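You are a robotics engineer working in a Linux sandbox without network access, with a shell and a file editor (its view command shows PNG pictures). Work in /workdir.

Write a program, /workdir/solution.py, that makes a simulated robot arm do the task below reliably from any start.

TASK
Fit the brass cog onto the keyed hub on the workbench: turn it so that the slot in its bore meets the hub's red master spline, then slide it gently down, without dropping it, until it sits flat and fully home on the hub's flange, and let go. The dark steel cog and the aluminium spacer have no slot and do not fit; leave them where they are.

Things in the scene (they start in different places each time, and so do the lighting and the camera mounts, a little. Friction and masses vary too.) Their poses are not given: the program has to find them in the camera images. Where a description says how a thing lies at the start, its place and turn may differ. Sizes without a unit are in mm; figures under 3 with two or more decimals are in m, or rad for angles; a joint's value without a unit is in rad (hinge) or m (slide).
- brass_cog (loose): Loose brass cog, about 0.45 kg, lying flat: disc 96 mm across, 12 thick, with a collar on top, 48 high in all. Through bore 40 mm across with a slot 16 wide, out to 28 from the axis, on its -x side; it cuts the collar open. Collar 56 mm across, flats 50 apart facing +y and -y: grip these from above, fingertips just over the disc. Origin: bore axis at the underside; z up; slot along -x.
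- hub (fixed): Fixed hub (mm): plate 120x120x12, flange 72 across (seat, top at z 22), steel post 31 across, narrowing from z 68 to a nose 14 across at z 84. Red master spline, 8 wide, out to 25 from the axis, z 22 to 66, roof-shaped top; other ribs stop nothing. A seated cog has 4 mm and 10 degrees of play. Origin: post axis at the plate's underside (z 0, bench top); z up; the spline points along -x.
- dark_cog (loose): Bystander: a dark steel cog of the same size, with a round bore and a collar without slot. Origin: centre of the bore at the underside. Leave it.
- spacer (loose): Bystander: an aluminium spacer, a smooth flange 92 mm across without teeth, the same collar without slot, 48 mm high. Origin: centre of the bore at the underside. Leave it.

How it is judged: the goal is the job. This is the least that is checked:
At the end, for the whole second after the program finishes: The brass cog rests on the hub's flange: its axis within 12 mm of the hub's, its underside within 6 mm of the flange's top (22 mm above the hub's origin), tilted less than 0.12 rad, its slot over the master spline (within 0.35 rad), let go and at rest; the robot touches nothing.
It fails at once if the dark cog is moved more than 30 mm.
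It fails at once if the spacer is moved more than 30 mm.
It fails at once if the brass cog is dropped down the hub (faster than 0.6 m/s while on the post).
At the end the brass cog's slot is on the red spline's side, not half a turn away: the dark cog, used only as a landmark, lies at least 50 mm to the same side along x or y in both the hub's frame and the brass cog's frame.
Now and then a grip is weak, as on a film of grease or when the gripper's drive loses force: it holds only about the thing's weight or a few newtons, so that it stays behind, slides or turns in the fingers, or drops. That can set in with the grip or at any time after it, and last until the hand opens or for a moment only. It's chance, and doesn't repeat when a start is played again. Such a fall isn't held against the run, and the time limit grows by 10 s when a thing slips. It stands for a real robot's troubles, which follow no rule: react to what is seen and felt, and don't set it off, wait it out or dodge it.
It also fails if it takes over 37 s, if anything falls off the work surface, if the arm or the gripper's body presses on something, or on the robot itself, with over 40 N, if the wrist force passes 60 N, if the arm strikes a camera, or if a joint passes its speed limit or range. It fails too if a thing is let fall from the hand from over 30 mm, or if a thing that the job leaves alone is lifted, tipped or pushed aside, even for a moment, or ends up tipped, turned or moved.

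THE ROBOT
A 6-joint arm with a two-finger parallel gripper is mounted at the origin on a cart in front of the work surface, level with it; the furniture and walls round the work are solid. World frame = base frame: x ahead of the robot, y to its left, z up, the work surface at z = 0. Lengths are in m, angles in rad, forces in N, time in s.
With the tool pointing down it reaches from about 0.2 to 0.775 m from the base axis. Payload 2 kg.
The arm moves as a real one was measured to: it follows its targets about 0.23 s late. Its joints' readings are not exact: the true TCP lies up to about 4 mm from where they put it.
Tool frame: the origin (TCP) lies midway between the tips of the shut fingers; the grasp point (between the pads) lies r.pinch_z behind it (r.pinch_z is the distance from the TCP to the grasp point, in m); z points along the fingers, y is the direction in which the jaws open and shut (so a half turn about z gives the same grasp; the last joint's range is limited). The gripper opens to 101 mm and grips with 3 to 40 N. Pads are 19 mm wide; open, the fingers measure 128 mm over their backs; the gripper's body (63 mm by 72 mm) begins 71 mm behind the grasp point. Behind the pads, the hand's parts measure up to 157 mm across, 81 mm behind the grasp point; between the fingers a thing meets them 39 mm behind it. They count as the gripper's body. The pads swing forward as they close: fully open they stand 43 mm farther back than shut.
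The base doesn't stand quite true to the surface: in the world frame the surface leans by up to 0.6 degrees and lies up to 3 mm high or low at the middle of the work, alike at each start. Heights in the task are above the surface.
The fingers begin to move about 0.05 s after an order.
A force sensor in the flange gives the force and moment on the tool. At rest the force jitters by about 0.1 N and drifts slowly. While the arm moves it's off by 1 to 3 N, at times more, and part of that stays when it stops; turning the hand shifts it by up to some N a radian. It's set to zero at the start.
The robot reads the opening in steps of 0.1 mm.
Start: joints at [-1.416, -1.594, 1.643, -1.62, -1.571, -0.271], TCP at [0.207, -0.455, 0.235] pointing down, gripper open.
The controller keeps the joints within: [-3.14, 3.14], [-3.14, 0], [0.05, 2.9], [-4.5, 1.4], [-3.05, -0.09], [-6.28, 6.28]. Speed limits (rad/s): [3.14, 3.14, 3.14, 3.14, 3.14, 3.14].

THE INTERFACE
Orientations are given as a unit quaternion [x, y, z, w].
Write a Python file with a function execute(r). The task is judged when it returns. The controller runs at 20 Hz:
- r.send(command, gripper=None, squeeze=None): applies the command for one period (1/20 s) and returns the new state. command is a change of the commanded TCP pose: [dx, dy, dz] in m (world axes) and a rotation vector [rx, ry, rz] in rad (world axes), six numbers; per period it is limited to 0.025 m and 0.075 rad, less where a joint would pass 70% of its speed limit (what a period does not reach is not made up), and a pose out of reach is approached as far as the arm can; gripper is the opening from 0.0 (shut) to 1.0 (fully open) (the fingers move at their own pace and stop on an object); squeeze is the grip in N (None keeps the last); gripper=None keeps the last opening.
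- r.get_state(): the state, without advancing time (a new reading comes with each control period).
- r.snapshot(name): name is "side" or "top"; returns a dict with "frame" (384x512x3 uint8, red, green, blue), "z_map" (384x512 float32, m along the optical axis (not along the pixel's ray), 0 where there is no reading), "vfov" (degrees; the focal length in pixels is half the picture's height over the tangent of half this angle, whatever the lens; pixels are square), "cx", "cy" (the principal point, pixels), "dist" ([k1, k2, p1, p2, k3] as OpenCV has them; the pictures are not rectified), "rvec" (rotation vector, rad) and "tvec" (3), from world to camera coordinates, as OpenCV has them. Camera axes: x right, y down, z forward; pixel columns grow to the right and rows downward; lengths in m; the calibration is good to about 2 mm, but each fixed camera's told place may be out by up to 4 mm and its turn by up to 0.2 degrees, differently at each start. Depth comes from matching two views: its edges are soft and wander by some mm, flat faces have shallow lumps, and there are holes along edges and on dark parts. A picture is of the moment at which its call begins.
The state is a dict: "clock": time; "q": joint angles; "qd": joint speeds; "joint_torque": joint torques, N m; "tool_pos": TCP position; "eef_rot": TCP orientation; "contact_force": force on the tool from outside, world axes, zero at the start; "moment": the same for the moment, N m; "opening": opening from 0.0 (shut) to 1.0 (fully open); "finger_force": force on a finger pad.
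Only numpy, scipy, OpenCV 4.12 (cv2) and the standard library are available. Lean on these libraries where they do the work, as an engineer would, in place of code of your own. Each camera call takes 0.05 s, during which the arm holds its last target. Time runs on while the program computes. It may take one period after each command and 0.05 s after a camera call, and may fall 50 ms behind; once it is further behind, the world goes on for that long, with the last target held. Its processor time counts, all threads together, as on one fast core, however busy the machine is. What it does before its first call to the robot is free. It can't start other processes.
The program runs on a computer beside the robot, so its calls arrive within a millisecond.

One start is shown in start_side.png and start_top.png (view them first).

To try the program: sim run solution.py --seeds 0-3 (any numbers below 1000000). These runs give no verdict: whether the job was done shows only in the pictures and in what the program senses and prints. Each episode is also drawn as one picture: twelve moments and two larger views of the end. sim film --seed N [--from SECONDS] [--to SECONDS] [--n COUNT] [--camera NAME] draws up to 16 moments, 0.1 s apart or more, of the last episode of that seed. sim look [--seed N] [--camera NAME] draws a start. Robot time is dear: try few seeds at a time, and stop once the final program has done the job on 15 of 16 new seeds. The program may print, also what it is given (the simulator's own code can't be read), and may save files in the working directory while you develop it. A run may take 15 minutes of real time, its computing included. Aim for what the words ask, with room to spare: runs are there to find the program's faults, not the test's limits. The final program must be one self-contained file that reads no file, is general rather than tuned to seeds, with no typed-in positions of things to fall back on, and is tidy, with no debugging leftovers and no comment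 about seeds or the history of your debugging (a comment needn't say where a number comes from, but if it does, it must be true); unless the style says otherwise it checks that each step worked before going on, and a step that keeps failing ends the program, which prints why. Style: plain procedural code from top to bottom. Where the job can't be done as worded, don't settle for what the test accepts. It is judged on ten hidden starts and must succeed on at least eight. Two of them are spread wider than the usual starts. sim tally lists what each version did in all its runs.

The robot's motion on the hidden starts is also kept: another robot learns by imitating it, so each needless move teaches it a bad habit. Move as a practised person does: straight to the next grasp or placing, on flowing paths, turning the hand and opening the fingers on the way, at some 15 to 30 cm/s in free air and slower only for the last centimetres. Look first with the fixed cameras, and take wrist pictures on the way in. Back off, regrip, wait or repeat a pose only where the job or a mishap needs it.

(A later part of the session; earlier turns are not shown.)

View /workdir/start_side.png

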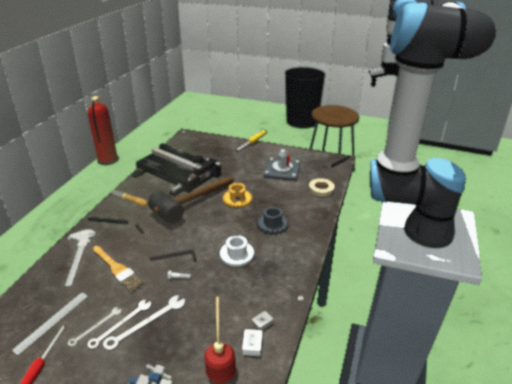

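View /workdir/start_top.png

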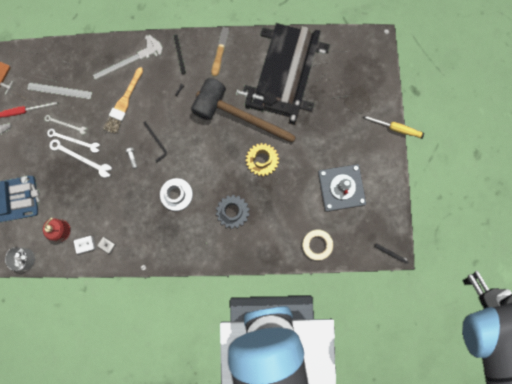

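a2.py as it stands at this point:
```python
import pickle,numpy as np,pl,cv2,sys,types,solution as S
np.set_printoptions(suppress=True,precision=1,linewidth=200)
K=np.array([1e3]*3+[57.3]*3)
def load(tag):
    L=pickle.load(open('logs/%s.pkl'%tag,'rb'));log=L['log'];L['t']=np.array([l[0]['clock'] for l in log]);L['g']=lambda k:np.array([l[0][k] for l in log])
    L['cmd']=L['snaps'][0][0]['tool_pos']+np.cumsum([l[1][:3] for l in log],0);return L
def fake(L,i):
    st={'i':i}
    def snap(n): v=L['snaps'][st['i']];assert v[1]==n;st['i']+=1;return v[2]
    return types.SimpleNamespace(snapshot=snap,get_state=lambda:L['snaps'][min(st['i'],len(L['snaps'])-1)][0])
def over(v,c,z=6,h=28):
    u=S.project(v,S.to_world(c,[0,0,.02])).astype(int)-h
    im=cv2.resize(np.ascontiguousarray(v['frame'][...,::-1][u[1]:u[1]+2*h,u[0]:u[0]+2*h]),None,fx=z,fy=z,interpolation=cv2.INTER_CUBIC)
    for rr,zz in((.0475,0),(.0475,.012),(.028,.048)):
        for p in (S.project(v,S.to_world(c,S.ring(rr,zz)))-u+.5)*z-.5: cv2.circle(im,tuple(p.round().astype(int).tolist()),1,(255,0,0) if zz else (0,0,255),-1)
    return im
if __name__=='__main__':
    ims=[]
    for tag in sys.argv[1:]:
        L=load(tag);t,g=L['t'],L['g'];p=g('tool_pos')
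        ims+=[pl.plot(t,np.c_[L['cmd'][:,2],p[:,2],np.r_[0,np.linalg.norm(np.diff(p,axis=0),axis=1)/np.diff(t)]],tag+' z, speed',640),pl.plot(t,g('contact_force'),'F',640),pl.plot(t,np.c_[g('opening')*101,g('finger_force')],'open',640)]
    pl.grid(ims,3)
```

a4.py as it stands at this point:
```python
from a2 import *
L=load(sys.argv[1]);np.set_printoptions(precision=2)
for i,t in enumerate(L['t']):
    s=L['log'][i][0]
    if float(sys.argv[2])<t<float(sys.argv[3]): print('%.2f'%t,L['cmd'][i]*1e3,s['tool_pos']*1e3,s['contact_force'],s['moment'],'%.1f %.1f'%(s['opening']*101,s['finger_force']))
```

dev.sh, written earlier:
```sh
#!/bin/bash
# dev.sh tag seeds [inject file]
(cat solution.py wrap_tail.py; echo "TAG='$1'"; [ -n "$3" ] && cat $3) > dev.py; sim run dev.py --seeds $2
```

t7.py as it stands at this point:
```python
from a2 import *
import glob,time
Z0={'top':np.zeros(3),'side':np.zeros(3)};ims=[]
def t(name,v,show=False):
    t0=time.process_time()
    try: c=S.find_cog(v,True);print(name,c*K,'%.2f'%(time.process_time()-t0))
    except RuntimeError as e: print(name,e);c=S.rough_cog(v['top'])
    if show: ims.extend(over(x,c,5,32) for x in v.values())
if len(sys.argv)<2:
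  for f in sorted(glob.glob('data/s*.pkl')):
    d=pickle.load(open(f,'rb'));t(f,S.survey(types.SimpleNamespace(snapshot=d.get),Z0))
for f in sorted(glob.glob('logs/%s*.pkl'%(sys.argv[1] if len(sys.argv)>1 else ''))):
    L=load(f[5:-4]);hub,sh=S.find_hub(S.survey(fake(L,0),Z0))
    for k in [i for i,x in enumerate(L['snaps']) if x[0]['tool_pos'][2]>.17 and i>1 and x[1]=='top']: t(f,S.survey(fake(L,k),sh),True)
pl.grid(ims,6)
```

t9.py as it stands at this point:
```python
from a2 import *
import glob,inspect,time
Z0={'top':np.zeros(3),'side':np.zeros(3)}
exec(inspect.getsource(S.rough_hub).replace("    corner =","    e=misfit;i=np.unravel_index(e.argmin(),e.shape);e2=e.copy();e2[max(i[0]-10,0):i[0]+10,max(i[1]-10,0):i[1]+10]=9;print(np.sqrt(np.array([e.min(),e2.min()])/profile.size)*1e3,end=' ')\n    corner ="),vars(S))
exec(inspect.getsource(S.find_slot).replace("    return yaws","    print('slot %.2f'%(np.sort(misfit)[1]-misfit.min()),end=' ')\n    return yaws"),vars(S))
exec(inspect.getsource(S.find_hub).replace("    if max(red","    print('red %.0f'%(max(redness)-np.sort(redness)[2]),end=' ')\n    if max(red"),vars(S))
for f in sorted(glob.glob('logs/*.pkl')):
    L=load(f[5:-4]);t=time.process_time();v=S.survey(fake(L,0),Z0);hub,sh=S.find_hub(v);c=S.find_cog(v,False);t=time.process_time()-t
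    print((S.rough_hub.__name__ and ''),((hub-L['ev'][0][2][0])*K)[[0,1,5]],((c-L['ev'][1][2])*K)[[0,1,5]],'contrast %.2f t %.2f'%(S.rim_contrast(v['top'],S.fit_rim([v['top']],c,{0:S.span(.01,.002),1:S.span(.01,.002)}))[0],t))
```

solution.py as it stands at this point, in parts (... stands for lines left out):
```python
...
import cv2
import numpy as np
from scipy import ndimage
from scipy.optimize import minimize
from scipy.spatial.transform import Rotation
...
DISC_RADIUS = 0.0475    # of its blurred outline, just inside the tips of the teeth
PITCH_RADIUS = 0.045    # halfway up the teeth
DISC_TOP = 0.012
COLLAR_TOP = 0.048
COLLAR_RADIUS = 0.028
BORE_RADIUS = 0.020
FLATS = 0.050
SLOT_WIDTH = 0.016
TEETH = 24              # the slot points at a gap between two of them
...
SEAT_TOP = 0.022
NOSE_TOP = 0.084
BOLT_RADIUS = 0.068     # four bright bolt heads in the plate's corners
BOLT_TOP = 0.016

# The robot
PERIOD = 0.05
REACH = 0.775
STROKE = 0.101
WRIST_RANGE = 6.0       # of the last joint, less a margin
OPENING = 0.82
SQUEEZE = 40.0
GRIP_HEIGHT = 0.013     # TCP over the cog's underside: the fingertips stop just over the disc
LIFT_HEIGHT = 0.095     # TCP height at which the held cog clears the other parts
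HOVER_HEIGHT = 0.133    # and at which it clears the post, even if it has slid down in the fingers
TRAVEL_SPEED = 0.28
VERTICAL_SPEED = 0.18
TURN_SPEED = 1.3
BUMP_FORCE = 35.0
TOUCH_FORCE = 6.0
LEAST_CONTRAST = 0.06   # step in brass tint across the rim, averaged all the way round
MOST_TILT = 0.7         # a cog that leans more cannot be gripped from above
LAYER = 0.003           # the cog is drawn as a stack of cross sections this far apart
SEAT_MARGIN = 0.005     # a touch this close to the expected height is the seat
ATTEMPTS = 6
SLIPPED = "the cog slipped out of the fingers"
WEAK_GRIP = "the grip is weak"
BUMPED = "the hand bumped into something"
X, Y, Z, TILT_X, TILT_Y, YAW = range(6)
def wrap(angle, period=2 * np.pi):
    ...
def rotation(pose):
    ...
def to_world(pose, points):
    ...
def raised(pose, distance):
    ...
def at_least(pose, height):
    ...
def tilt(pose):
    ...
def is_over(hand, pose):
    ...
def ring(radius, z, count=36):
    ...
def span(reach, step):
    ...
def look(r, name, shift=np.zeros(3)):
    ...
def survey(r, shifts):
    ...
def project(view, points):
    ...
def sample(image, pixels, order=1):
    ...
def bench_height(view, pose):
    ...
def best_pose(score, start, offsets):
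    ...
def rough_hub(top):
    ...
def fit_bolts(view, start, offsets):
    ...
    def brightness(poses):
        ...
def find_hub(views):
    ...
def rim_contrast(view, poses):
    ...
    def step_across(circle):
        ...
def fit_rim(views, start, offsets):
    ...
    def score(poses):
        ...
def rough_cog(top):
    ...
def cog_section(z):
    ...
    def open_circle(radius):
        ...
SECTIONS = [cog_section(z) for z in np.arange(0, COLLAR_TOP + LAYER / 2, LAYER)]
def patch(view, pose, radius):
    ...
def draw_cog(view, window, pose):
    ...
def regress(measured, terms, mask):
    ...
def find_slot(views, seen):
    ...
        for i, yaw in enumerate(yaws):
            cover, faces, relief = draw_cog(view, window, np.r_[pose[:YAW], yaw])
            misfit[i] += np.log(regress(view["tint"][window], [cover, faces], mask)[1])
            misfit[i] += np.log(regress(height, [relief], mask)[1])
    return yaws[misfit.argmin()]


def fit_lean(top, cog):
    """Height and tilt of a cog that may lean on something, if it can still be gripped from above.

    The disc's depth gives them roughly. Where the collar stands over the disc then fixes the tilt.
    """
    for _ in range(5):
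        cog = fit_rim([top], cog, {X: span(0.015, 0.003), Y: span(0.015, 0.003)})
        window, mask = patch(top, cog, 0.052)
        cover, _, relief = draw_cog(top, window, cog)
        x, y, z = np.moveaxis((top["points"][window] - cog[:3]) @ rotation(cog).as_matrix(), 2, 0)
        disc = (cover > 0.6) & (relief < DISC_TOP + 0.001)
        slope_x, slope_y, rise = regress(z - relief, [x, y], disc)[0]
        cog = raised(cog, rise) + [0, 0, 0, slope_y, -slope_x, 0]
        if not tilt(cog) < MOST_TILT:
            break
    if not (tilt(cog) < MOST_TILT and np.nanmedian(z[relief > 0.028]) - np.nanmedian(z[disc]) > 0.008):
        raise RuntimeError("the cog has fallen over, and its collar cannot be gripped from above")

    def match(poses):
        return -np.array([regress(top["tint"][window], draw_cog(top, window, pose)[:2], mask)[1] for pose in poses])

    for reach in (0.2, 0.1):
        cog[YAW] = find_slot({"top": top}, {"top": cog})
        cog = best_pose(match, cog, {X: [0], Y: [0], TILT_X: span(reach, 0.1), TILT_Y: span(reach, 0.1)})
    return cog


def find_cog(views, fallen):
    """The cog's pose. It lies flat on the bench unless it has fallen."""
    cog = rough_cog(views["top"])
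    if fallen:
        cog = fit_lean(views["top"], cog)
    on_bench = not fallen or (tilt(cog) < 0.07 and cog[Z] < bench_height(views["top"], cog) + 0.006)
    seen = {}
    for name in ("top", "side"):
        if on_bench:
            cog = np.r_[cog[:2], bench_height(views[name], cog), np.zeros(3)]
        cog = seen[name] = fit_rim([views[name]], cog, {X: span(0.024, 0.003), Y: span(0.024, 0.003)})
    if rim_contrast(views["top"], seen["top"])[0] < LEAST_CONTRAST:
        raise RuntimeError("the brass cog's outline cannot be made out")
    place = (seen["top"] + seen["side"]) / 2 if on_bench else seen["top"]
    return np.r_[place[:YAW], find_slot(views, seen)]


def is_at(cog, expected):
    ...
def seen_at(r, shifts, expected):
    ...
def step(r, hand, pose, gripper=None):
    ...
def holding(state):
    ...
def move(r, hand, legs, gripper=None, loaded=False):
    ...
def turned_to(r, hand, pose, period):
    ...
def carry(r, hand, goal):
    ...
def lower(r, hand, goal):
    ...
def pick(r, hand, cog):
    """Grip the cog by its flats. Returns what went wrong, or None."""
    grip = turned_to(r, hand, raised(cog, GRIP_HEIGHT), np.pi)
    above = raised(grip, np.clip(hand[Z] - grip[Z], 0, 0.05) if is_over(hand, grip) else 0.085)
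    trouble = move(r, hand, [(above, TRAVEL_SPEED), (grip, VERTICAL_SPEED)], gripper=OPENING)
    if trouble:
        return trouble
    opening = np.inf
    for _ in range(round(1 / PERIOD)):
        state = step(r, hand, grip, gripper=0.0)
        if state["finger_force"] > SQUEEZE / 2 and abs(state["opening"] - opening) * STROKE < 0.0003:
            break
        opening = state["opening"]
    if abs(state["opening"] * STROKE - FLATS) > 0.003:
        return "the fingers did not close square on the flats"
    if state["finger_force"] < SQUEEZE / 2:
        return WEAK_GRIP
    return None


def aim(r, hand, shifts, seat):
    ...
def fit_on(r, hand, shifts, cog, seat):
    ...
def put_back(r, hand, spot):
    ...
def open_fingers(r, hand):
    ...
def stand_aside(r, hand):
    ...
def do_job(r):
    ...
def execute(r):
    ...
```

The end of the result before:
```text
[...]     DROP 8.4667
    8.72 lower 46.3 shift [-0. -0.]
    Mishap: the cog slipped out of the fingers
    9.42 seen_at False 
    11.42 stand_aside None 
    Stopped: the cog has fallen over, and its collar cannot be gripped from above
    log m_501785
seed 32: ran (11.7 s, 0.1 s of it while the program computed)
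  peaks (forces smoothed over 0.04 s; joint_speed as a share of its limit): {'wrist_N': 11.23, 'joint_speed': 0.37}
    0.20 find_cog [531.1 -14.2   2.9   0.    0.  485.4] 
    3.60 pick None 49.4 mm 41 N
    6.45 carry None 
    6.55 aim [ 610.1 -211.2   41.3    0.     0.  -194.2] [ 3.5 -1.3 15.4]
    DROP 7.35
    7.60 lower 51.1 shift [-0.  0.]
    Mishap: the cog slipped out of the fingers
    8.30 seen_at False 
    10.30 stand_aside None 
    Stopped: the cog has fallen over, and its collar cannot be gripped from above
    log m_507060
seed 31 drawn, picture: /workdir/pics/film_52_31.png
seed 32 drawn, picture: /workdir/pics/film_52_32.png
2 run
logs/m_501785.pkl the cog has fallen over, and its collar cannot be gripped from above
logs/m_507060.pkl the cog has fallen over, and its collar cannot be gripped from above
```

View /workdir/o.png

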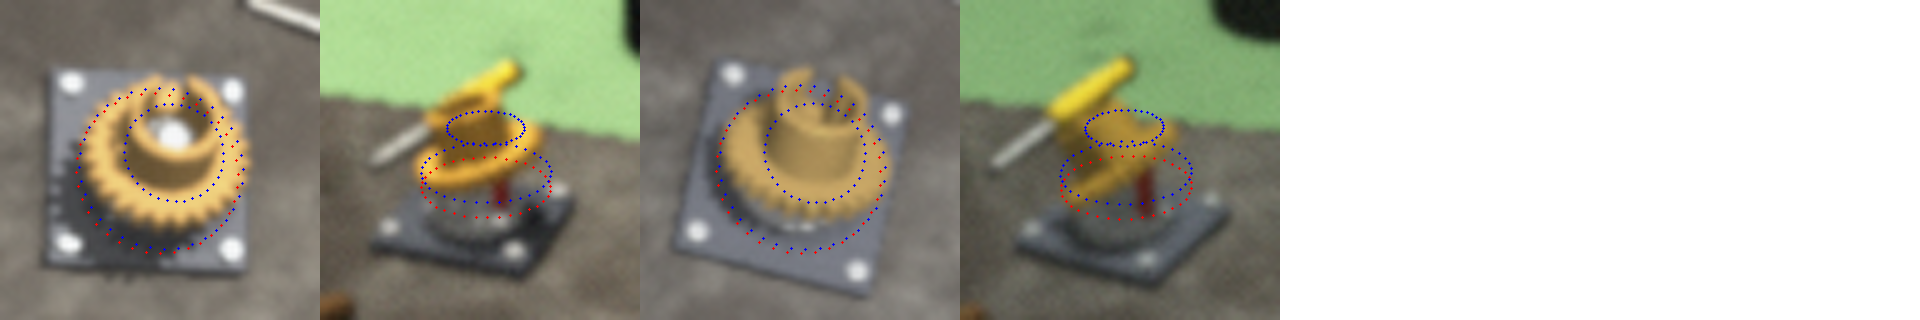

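```bash
cd /workdir; cat > t10.py <<'E'
from a2 import *
import inspect
exec(inspect.getsource(S.fit_lean).replace("        if not tilt(cog) < MOST_TILT:\n","        print('   ',cog*[1e3,1e3,1e3,57,57,57],disc.sum(),np.nanmedian(z[relief > 0.028]) - np.nanmedian(z[disc]))\n        if not tilt(cog) < MOST_TILT:\n"),vars(S))
exec(open('t7.py').read())
E
python3 t10.py m_
```

```text
    [ 626.6 -221.3   53.9   -6.7   20.6    0. ] 310 0.01809753612030862
    [ 621.6 -220.6   53.6   -5.    31.9    0. ] 329 0.02219804819060773
    [ 617.9 -219.8   52.9   -6.3   40.1    0. ] 306 0.027338795917121878
logs/m_501785.pkl the cog has fallen over, and its collar cannot be gripped from above
    [ 613.3 -211.    45.3    0.4   19.6    0. ] 328 0.01833073279953812
    [ 615.6 -212.    46.4    3.3   37.8    0. ] 327 0.016749164163600363
    [ 610.4 -210.7   51.2    2.6   39.1    0. ] 299 0.024630452376272767
    [ 607.2 -210.    53.6    2.8   40.     0. ] 298 0.02472879954471508
logs/m_507060.pkl the cog has fallen over, and its collar cannot be gripped from above
```

```bash
cd /workdir; python3 - <<'E'
s=open('solution.py').read()
a=s.index('def fit_lean');b=s.index('def find_cog')
s=s[:a]+'''def fit_lean(views, cog):
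    """The pose of a cog that may lean on something, if it can still be gripped from above.

    Its tilt shows in where the collar stands over the disc, and its height in the two views together.
    """
    def match(poses):
        return -np.array([regress(top["tint"][window], draw_cog(top, window, pose)[:2], mask)[1] for pose in poses])

    top = views["top"]
    window, mask = patch(top, cog, 0.06)
    leans = [np.zeros(3), *ring(0.25, 0, 6), *ring(0.5, 0, 12), *ring(0.75, 0, 12)]
    starts = [raised(np.r_[raised(cog, 0.036)[:3], lean], -0.036) for lean in leans]
    trials = [fit_rim([top], start, {X: span(0.024, 0.004), Y: span(0.024, 0.004)}) for start in starts]
    cog = trials[match(trials).argmax()]
    for _ in range(2):
        cog = fit_rim(views.values(), cog, {X: span(0.008, 0.004), Y: span(0.008, 0.004), Z: span(0.016, 0.004)})
        cog = fit_rim([top], cog, {X: span(0.006, 0.003), Y: span(0.006, 0.003)})
        cog[YAW] = find_slot({"top": top}, {"top": cog})
        cog = best_pose(match, cog, {X: [0], Y: [0], TILT_X: span(0.1, 0.1), TILT_Y: span(0.1, 0.1)})

    cover, _, relief = draw_cog(top, window, cog)
    height = top["points"][window] @ rotation(cog).apply([0, 0, 1])
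    (agreement, _), spread = regress(height, [relief], cover > 0.8)
    print('LEAN',cog*[1e3,1e3,1e3,57,57,57],'agree %.2f spread %.1f match %.3f'%(agreement,spread*1e3,-match([cog])[0]))
    if tilt(cog) > MOST_TILT or agreement < 0.4 or spread > 0.012:
        raise RuntimeError("the cog has fallen over, and its collar cannot be gripped from above")
    return cog


'''+s[b:]
s=s.replace('fit_lean(views["top"], cog)','fit_lean(views, cog)')
open('solution.py','w').write(s)
E
sed -i 's/pl.grid(ims,6)/pl.grid(ims,6,"o.png")/' t7.py; python3 t7.py
```

View /workdir/o.png

```text
LEAN [535.8 129.1  -4.9   1.5   0.2  79. ] agree 0.75 spread 5.5 match 0.026
data/s00.pkl [532.3 128.7  -0.7   0.    0.   79.4] 0.38
LEAN [446.  186.3   9.1   0.3  -0.8 170.6] agree 0.73 spread 5.6 match 0.016
data/s01.pkl [446.  186.3   9.1   0.3  -0.8 531.5] 0.37
LEAN [619.5 172.3  -4.2   2.1  -1.   66.6] agree 0.82 spread 5.3 match 0.025
data/s02.pkl [618.3 173.2   1.    0.    0.   66.8] 0.36
LEAN [546.4 180.8   4.4   0.1  -0.9 170.3] agree 0.73 spread 5.4 match 0.030
data/s03.pkl [546.2 180.6   4.4   0.1  -0.9 531.1] 0.35
LEAN [489.8   8.3   2.9   0.8   0.  105.1] agree 0.77 spread 5.1 match 0.029
data/s04.pkl [493.6   4.   -2.9   0.    0.  105.6] 0.34
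LEAN [537.7 -21.3   3.4  -0.1  -0.7 334.6] agree 0.84 spread 5.2 match 0.025
data/s05.pkl [537.7 -20.4   3.7   0.    0.  336.3] 0.34
LEAN [518.4  38.3  11.4   1.2  -0.4 267.1] agree 0.76 spread 4.4 match 0.027
data/s06.pkl [518.4  38.1  11.4   1.2  -0.4 628.6] 0.34
LEAN [543.2 206.2  -4.6   0.6  -1.2 222.6] agree 0.90 spread 4.8 match 0.027
data/s07.pkl [540.4 205.5   1.    0.    0.  223.7] 0.36
LEAN [432.6 276.1   2.6   1.    0.3 230.9] agree 0.82 spread 5.2 match 0.029
data/s08.pkl [432.9 274.2   0.6   0.    0.  232.1] 0.35
LEAN [622.6  47.    0.9  -2.5  -1.9 307. ] agree 0.63 spread 6.7 match 0.020
data/s09.pkl [622.8  47.4   1.6   0.    0.  309. ] 0.36
LEAN [539.9 236.1   4.5   0.6  -1.2 629.1] agree 0.79 spread 5.3 match 0.017
data/s10.pkl [547.7 235.1   0.9   0.    0.  272.4] 0.39
LEAN [ 548.4 -214.3   24.5    0.5   -2.3  336.7] agree 1.01 spread 6.4 match 0.030
logs/a_491326.pkl [ 548.8 -215.    24.5    0.5   -2.3  338.6] 0.35
LEAN [562.1 160.2   1.   -0.1  -1.3 332.6] agree 0.85 spread 4.8 match 0.030
logs/b_503099.pkl [560.7 160.1   2.8   0.    0.  334.3] 0.35
LEAN [508.7  14.1   0.8   1.4   0.4 339.6] agree 0.93 spread 5.4 match 0.030
logs/d_485561.pkl [509.4  12.6  -0.2   0.    0.  341.3] 0.37
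LEAN [487.9  53.9 -11.4  56.3   9.3 119. ] agree 1.34 spread 12.6 match 0.027
logs/d_492695.pkl the cog has fallen over, and its collar cannot be gripped from above
LEAN [603.1 -69.1   9.6  -7.9  -2.3 363.5] agree 0.86 spread 4.8 match 0.028
logs/d_499057.pkl [603.  -69.3   9.6  -7.9  -2.3 365.4] 0.37
LEAN [625.2  33.4  42.   42.9 -76.1 112. ] agree 1.12 spread 4.7 match 0.017
logs/f_505386.pkl the cog has fallen over, and its collar cannot be gripped from above
LEAN [556.   13.9  -4.   61.3 -11.6 456.8] agree 1.29 spread 11.2 match 0.021
logs/f_522993.pkl the cog has fallen over, and its collar cannot be gripped from above
LEAN [603.3 -71.2   9.9  -7.7  -1.7 362.6] agree 0.93 spread 5.3 match 0.029
logs/h_499057.pkl [603.8 -71.3   9.9  -7.8  -1.7 364.5] 0.38
LEAN [482.6 281.6  -2.    1.5  -0.1 196. ] agree 0.86 spread 4.3 match 0.020
logs/j_502848.pkl [481.2 281.5  -1.6   0.    0.  197. ] 0.36
LEAN [ 618.3 -217.5   64.9   -3.5   14.7  535. ] agree 1.01 spread 7.9 match 0.021
logs/m_501785.pkl [ 619.7 -218.1   64.9   -3.5   14.8  537.9] 0.40
LEAN [ 618.9 -206.    55.1   26.2  -37.3  186.3] agree 1.35 spread 13.9 match 0.041
logs/m_507060.pkl the cog has fallen over, and its collar cannot be gripped from above
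```

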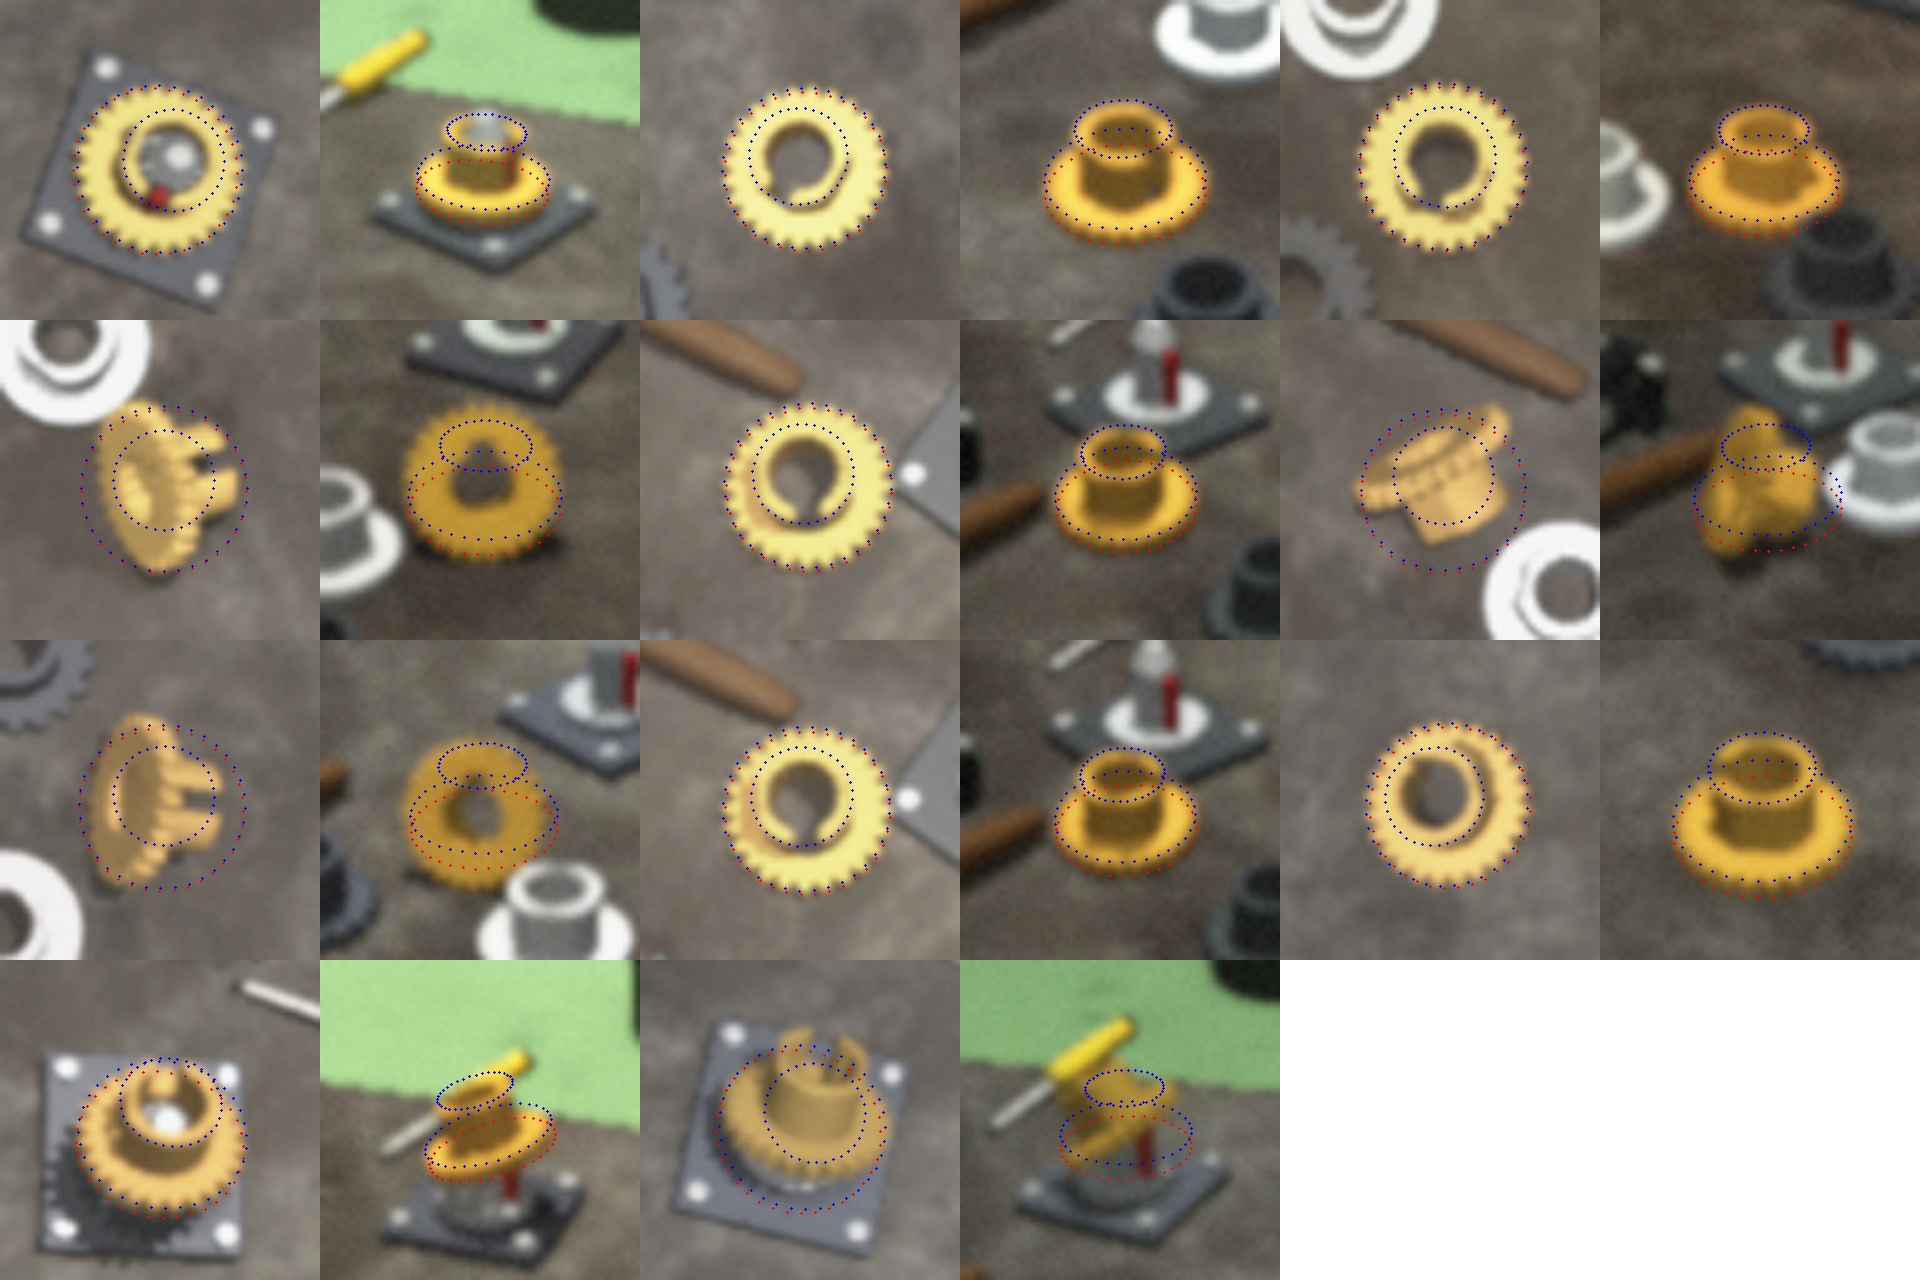

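```bash
cd /workdir; python3 - <<'E'
s=open('solution.py').read()
s=s.replace('''    top = views["top"]
    window, mask = patch(top, cog, 0.06)
''','''    def depth_misfit(pose):
        cover, _, relief = draw_cog(top, window, pose)
        return regress(top["points"][window] @ rotation(pose).apply([0, 0, 1]) - relief, [], cover > 0.8)[1]

    top = views["top"]
    window, mask = patch(top, cog, 0.06)
''')
s=s.replace("    cog = trials[match(trials).argmax()]\n","    cog = max(trials, key=lambda pose: match([pose])[0] * depth_misfit(pose))\n")
a=s.index('\n    cover, _, relief = draw_cog(top, window, cog)');b=s.index('        raise RuntimeError("the cog has fallen over')
s=s[:a]+'''    print('LEAN',cog*[1e3,1e3,1e3,57,57,57],depth_misfit(cog)*1e3)
    if tilt(cog) > MOST_TILT or depth_misfit(cog) > 0.012:
'''+s[b:]
open('solution.py','w').write(s)
E
python3 t7.py | grep -A1 LEAN | tail -24; python3 t7.py m_ >/dev/null
```

View /workdir/o.png

```text
LEAN [539.9 236.1   4.5   0.6  -1.2 629.1] 5.764415115945891
data/s10.pkl [547.7 235.1   0.9   0.    0.  272.4] 0.40
LEAN [ 548.4 -214.3   24.5    0.5   -2.3  336.7] 6.422795398686616
logs/a_491326.pkl [ 548.8 -215.    24.5    0.5   -2.3  338.6] 0.37
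LEAN [562.1 160.2   1.   -0.1  -1.3 332.6] 5.086541228328977
logs/b_503099.pkl [560.7 160.1   2.8   0.    0.  334.3] 0.36
LEAN [508.7  14.1   0.8   1.4   0.4 339.6] 5.463417093665226
logs/d_485561.pkl [509.4  12.6  -0.2   0.    0.  341.3] 0.39
LEAN [478.5  33.   28.9 -40.6  27.8 353.8] 12.077094382064214
logs/d_492695.pkl the cog has fallen over, and its collar cannot be gripped from above
LEAN [603.2 -69.2   9.3  -7.6  -2.4   5.3] 5.014005536703158
logs/d_499057.pkl [603.  -69.2   9.3  -7.6  -2.4   5.4] 0.37
LEAN [607.3  22.2  33.7 -23.3  26.4 217.7] 16.0162364918876
logs/f_505386.pkl the cog has fallen over, and its collar cannot be gripped from above
LEAN [538.   -5.6  27.7 -28.1  40.  331.7] 11.644463086451598
logs/f_522993.pkl the cog has fallen over, and its collar cannot be gripped from above
LEAN [603.8 -70.9   8.6  -5.1   0.6 362.9] 4.877505642848107
logs/h_499057.pkl [604.1 -71.4   8.6  -5.1   0.6 724.8] 0.38
LEAN [482.6 281.6  -2.    1.5  -0.1 196. ] 4.623831516518096
logs/j_502848.pkl [481.2 281.5  -1.6   0.    0.  197. ] 0.37
LEAN [ 618.9 -217.5   63.7   -1.7   14.5  535.4] 7.824330026502263
logs/m_501785.pkl [ 620.3 -218.2   63.7   -1.7   14.5  898.1] 0.40
LEAN [ 602.4 -207.1   58.6    4.    39.3  511. ] 3.9821951096384556
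logs/m_507060.pkl [ 603.4 -208.1   58.6    4.    39.5  528. ] 0.39
```

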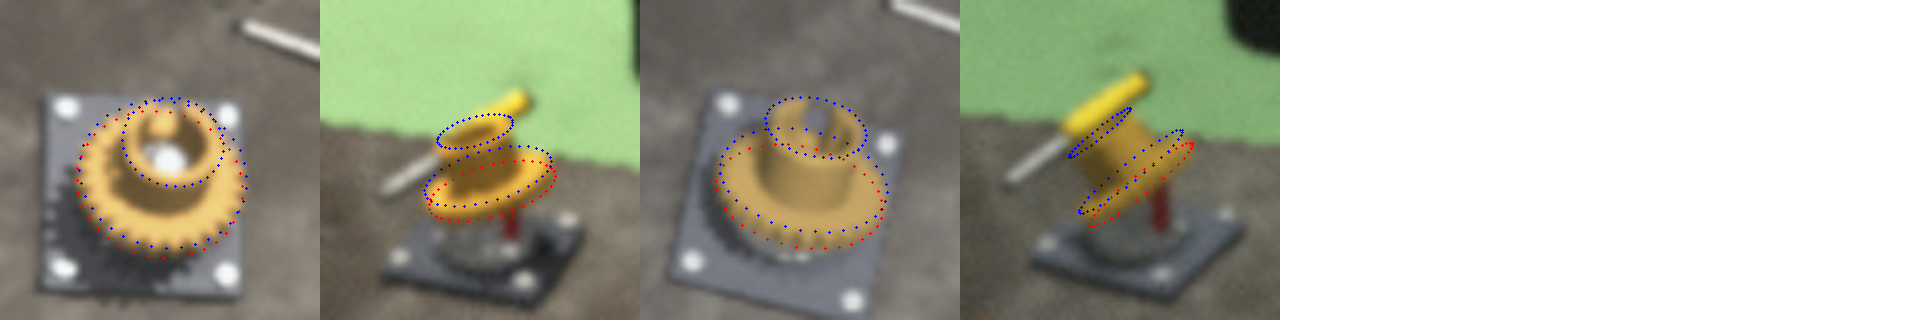

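```bash
cd /workdir; python3 - <<'E'
s=open('solution.py').read()
s=s.replace("    print('LEAN',cog*[1e3,1e3,1e3,57,57,57],depth_misfit(cog)*1e3)\n","").replace("depth_misfit(cog) > 0.012","depth_misfit(cog) > 0.010")
s=s.replace('''    if abs(state["opening"] * STROKE - FLATS) > 0.003:
''','''    if np.linalg.norm(state["tool_pos"] - grip[:3]) > 0.01:
        raise RuntimeError("the arm cannot reach the cog")
    if abs(state["opening"] * STROKE - FLATS) > 0.003:
''')
open('solution.py','w').write(s)
E
./dev.sh n 31-32 i.py | grep -v 'printed\|find_hub'
```

```text
seed 31: ran (23.17 s, 0.62 s of it while the program computed)
  peaks (forces smoothed over 0.04 s; joint_speed as a share of its limit): {'wrist_N': 10.95, 'joint_speed': 0.54}
    0.21 find_cog [568.9 259.5   5.2   0.    0.  209. ] 
    4.51 pick None 49.1 mm 42 N
    7.46 carry None 
    7.56 aim [ 628.1 -214.4   46.2    0.     0.    -2.2] [ 3.   4.1 16.8]
    DROP 8.4583
    8.71 lower 46.3 shift [-0. -0.]
    Mishap: the cog slipped out of the fingers
    9.41 seen_at False 
    11.46 stand_aside None 
    12.02 find_cog [ 618.2 -217.2   63.7   -3.8   12.4  176.7] 
    14.72 pick None 49.1 mm 41 N
    17.82 carry None 
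    17.92 aim [ 629.2 -212.8   48.7    0.     0.  -182.2] [ 4.1  5.7 19.3]
    20.82 lower -0.7 shift [ 0. -0.]
    21.87 seen_at True 
    Done: the brass cog is seated on the hub.
    log n_501785
seed 32: stopped at 13.70 s: the force at the wrist passed 60 N (13.7 s, 0.64 s of it while the program computed)
  peaks (forces smoothed over 0.04 s; joint_speed as a share of its limit): {'wrist_N': 61.16, 'joint_speed': 0.67}
    0.23 find_cog [531.1 -14.2   2.9   0.    0.  485.4] 
    3.62 pick None 49.4 mm 41 N
    6.47 carry None 
    6.58 aim [ 610.5 -211.4   41.1    0.     0.  -194.2] [ 3.9 -1.4 15.1]
    DROP 7.375
    7.62 lower 51.1 shift [-0.  0.]
    Mishap: the cog slipped out of the fingers
    8.32 seen_at False 
    10.32 stand_aside None 
    10.94 find_cog [ 604.  -207.9   55.9    6.5   38.5  526.7] 
    log n_507060
seed 31 drawn, picture: /workdir/pics/film_54_31.png
seed 32 drawn, picture: /workdir/pics/film_54_32.png
2 run
```

```bash
cd /workdir; sim film --seed 32 --from 12.2 --to 13.7 --n 6 --camera side; ls -t pics | head -1; cp pics/$(ls -t pics | head -1) o.png; ls logs | grep n_; python3 a4.py n_507060 13.0 13.8
```

View /workdir/pics/film_54_32.png

```text
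picture: /workdir/pics/part_1_32.png
part_1_32.png
n_501785.pkl
n_507060.pkl
13.04 [ 618.53 -210.37   73.99] [ 613.02 -224.86  102.38] [-0.21  1.06  1.33] [-0.18 -1.04 -0.02] 82.8 0.0
13.09 [ 615.77 -209.91   70.55] [ 608.92 -223.57   96.42] [-0.67  2.25  1.58] [-0.17 -1.03 -0.03] 82.8 0.0
13.14 [ 613.91 -209.59   68.23] [ 604.68 -222.37   90.75] [-0.02  1.93  0.3 ] [-0.17 -1.   -0.04] 82.8 0.0
13.19 [ 612.83 -209.41   66.88] [ 600.6  -221.33   85.6 ] [1.37 2.58 0.48] [-0.18 -1.01 -0.04] 82.8 0.0
13.24 [ 612.32 -209.33   66.24] [ 596.96 -220.41   81.18] [ 1.1   2.29 -0.65] [-0.17 -1.01 -0.02] 82.8 0.0
13.29 [ 612.15 -209.3    66.03] [ 593.91 -219.66   77.57] [ 0.42  2.09 -0.65] [-0.19 -1.01 -0.02] 82.8 0.0
13.34 [ 612.13 -209.29   65.99] [ 591.51 -219.07   74.78] [-0.06  2.39 -0.01] [-0.18 -0.99 -0.03] 82.8 0.0
13.39 [ 612.13 -209.29   65.99] [ 589.72 -218.64   72.73] [ 0.77  1.89 -0.02] [-0.2  -1.01 -0.06] 82.8 0.0
13.44 [ 612.13 -209.29   65.99] [ 588.46 -218.33   71.28] [0.82 1.56 0.29] [-0.19 -1.02 -0.03] 77.8 0.0
13.49 [ 612.13 -209.29   65.99] [ 587.61 -218.02   70.26] [1.51 3.91 1.37] [ 0.31 -1.1  -0.38] 71.5 0.9
13.54 [ 612.13 -209.29   65.99] [ 587.12 -217.62   69.67] [1.65 5.99 3.47] [ 0.91 -0.92 -0.73] 65.2 1.7
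13.59 [ 612.13 -209.29   65.99] [ 586.63 -216.89   69.61] [ 9.1  11.46 31.12] [ 3.88  1.96 -1.93] 59.3 18.0
13.64 [ 612.13 -209.29   65.99] [ 587.37 -215.61   70.71] [17.92 28.05 42.41] [ 8.47  1.78 -5.02] 53.5 25.6
13.69 [ 612.13 -209.29   65.99] [ 588.07 -213.84   71.71] [24.16 37.99 57.57] [12.17  2.69 -7.23] 47.8 34.0
```

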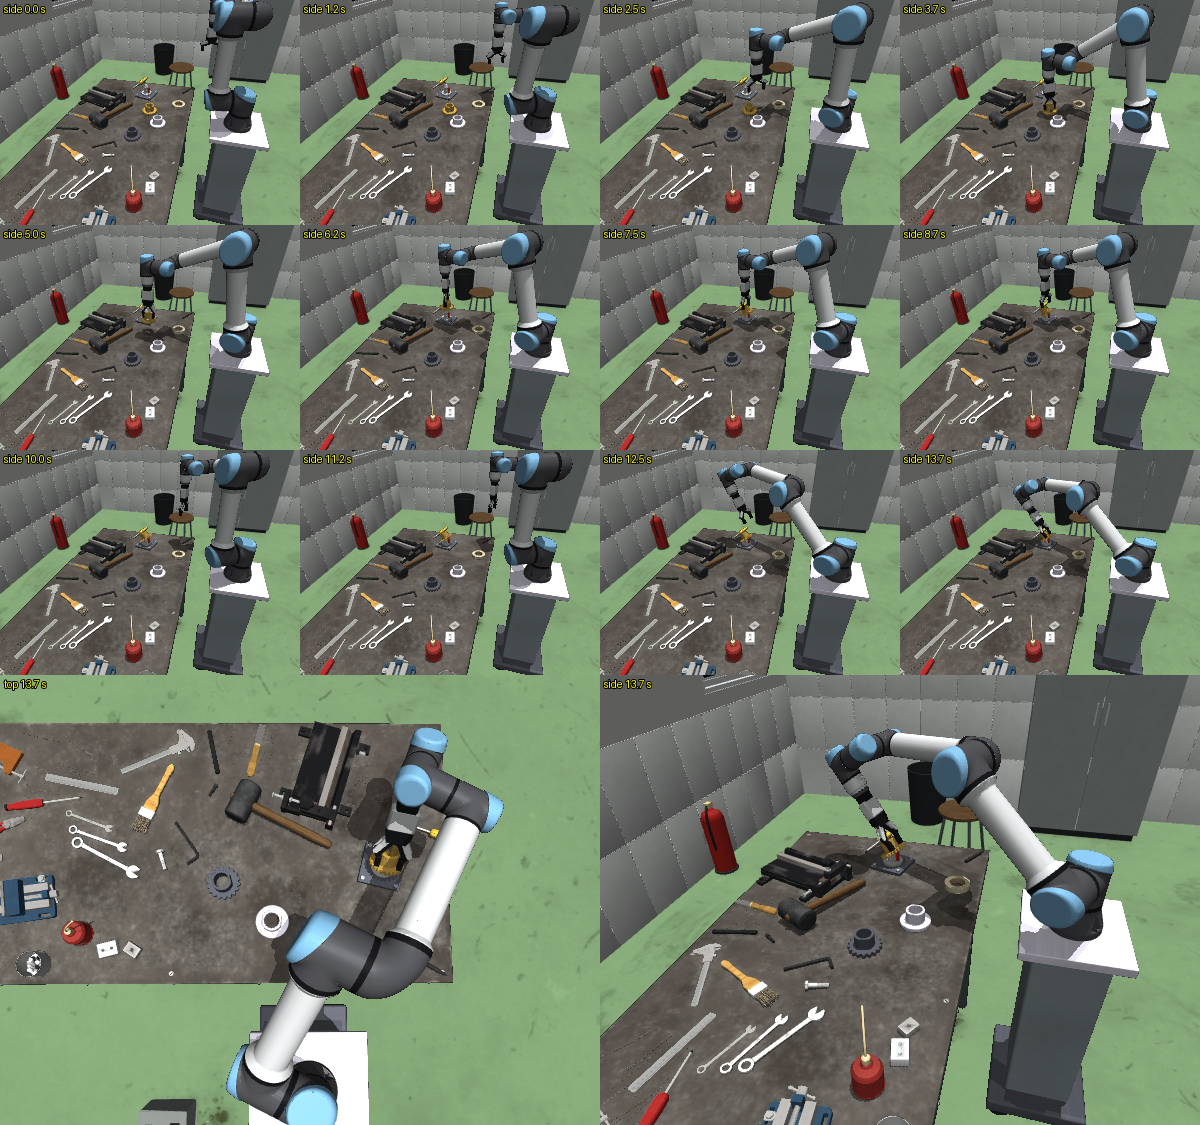

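```bash
cd /workdir; python3 - <<'E'
s=open('solution.py').read()
s=s.replace('''    if np.linalg.norm(state["tool_pos"] - grip[:3]) > 0.01:
        raise RuntimeError("the arm cannot reach the cog")
''','')
s=s.replace('''    trouble = move(r, hand, [(above, TRAVEL_SPEED), (grip, VERTICAL_SPEED)], gripper=OPENING)
    if trouble:
        return trouble
''','''    if np.linalg.norm(raised(above, HAND_LENGTH)[:2]) > REACH:
        raise RuntimeError("the cog lies or leans out of the arm's reach")
    trouble = move(r, hand, [(above, TRAVEL_SPEED), (grip, VERTICAL_SPEED)], gripper=OPENING)
    if trouble:
        return trouble
    if np.linalg.norm(r.get_state()["tool_pos"] - grip[:3]) > 0.012:
        raise RuntimeError("the hand did not arrive at the cog")
''')
s=s.replace('''        state = step(r, hand, grip, gripper=0.0)
''','''        state = step(r, hand, grip, gripper=0.0)
        if np.linalg.norm(state["contact_force"]) > BUMP_FORCE:
            return BUMPED
''')
s=s.replace("STROKE = 0.101\n","HAND_LENGTH = 0.33      # roughly, from the TCP back to the wrist\nSTROKE = 0.101\n")
open('solution.py','w').write(s)
from a2 import *
import glob
d=[]
for f in sorted(glob.glob('logs/*.pkl')):
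    L=load(f[5:-4]);o=L['g']('opening');p=L['g']('tool_pos');F=L['g']('contact_force')
    i=np.argmax((o<.81)&(L['t']>2))-2;d.append((np.linalg.norm(p[i]-L['cmd'][i])*1e3,np.linalg.norm(F[i:i+14],axis=1).max()))
print(np.max(d,0),np.min(d,0))
E
./dev.sh o 32 i.py | tail -6; sim run solution.py --seeds 100-107 | grep -v printed
```

```text
[ 9.5 18.6] [6.6 9.3]
    10.32 stand_aside None 
    10.87 find_cog [ 603.5 -207.4   58.5    6.1   38.8  527.7] 
    Stopped: the cog lies or leans out of the arm's reach
    log o_507060
seed 32 drawn, picture: /workdir/pics/film_55_32.png
1 run
seed 100: ran (11.47 s, 0.12 s of it while the program computed)
  peaks (forces smoothed over 0.04 s; joint_speed as a share of its limit): {'wrist_N': 9.43, 'joint_speed': 0.42}
    Done: the brass cog is seated on the hub.
seed 101: ran (14.07 s, 0.12 s of it while the program computed)
  peaks (forces smoothed over 0.04 s; joint_speed as a share of its limit): {'wrist_N': 14.86, 'joint_speed': 0.49}
    Mishap: the cog slipped out of the fingers
    Done: the brass cog is seated on the hub.
seed 102: ran (12.03 s, 0.13 s of it while the program computed)
  peaks (forces smoothed over 0.04 s; joint_speed as a share of its limit): {'wrist_N': 12.27, 'joint_speed': 0.49}
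    Done: the brass cog is seated on the hub.
seed 103: ran (11.58 s, 0.13 s of it while the program computed)
  peaks (forces smoothed over 0.04 s; joint_speed as a share of its limit): {'wrist_N': 16.76, 'joint_speed': 0.5}
    Done: the brass cog is seated on the hub.
seed 104: ran (12.22 s, 0.12 s of it while the program computed)
  peaks (forces smoothed over 0.04 s; joint_speed as a share of its limit): {'wrist_N': 10.5, 'joint_speed': 0.49}
    Done: the brass cog is seated on the hub.
seed 105: ran (12.92 s, 0.12 s of it while the program computed)
  peaks (forces smoothed over 0.04 s; joint_speed as a share of its limit): {'wrist_N': 12.55, 'joint_speed': 0.28}
    Done: the brass cog is seated on the hub.
seed 106: ran (12.42 s, 0.12 s of it while the program computed)
  peaks (forces smoothed over 0.04 s; joint_speed as a share of its limit): {'wrist_N': 10.86, 'joint_speed': 0.46}
    Done: the brass cog is seated on the hub.
seed 107: ran (11.37 s, 0.12 s of it while the program computed)
  peaks (forces smoothed over 0.04 s; joint_speed as a share of its limit): {'wrist_N': 10.0, 'joint_speed': 0.48}
    Done: the brass cog is seated on the hub.
seed 100 drawn, picture: /workdir/pics/film_63_100.png
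seed 101 drawn, picture: /workdir/pics/film_63_101.png
seed 102 drawn, picture: /workdir/pics/film_63_102.png
seed 103 drawn, picture: /workdir/pics/film_63_103.png
seed 104 drawn, picture: /workdir/pics/film_63_104.png
seed 105 drawn, picture: /workdir/pics/film_63_105.png
seed 106 drawn, picture: /workdir/pics/film_63_106.png
seed 107 drawn, picture: /workdir/pics/film_63_107.png
8 run
```

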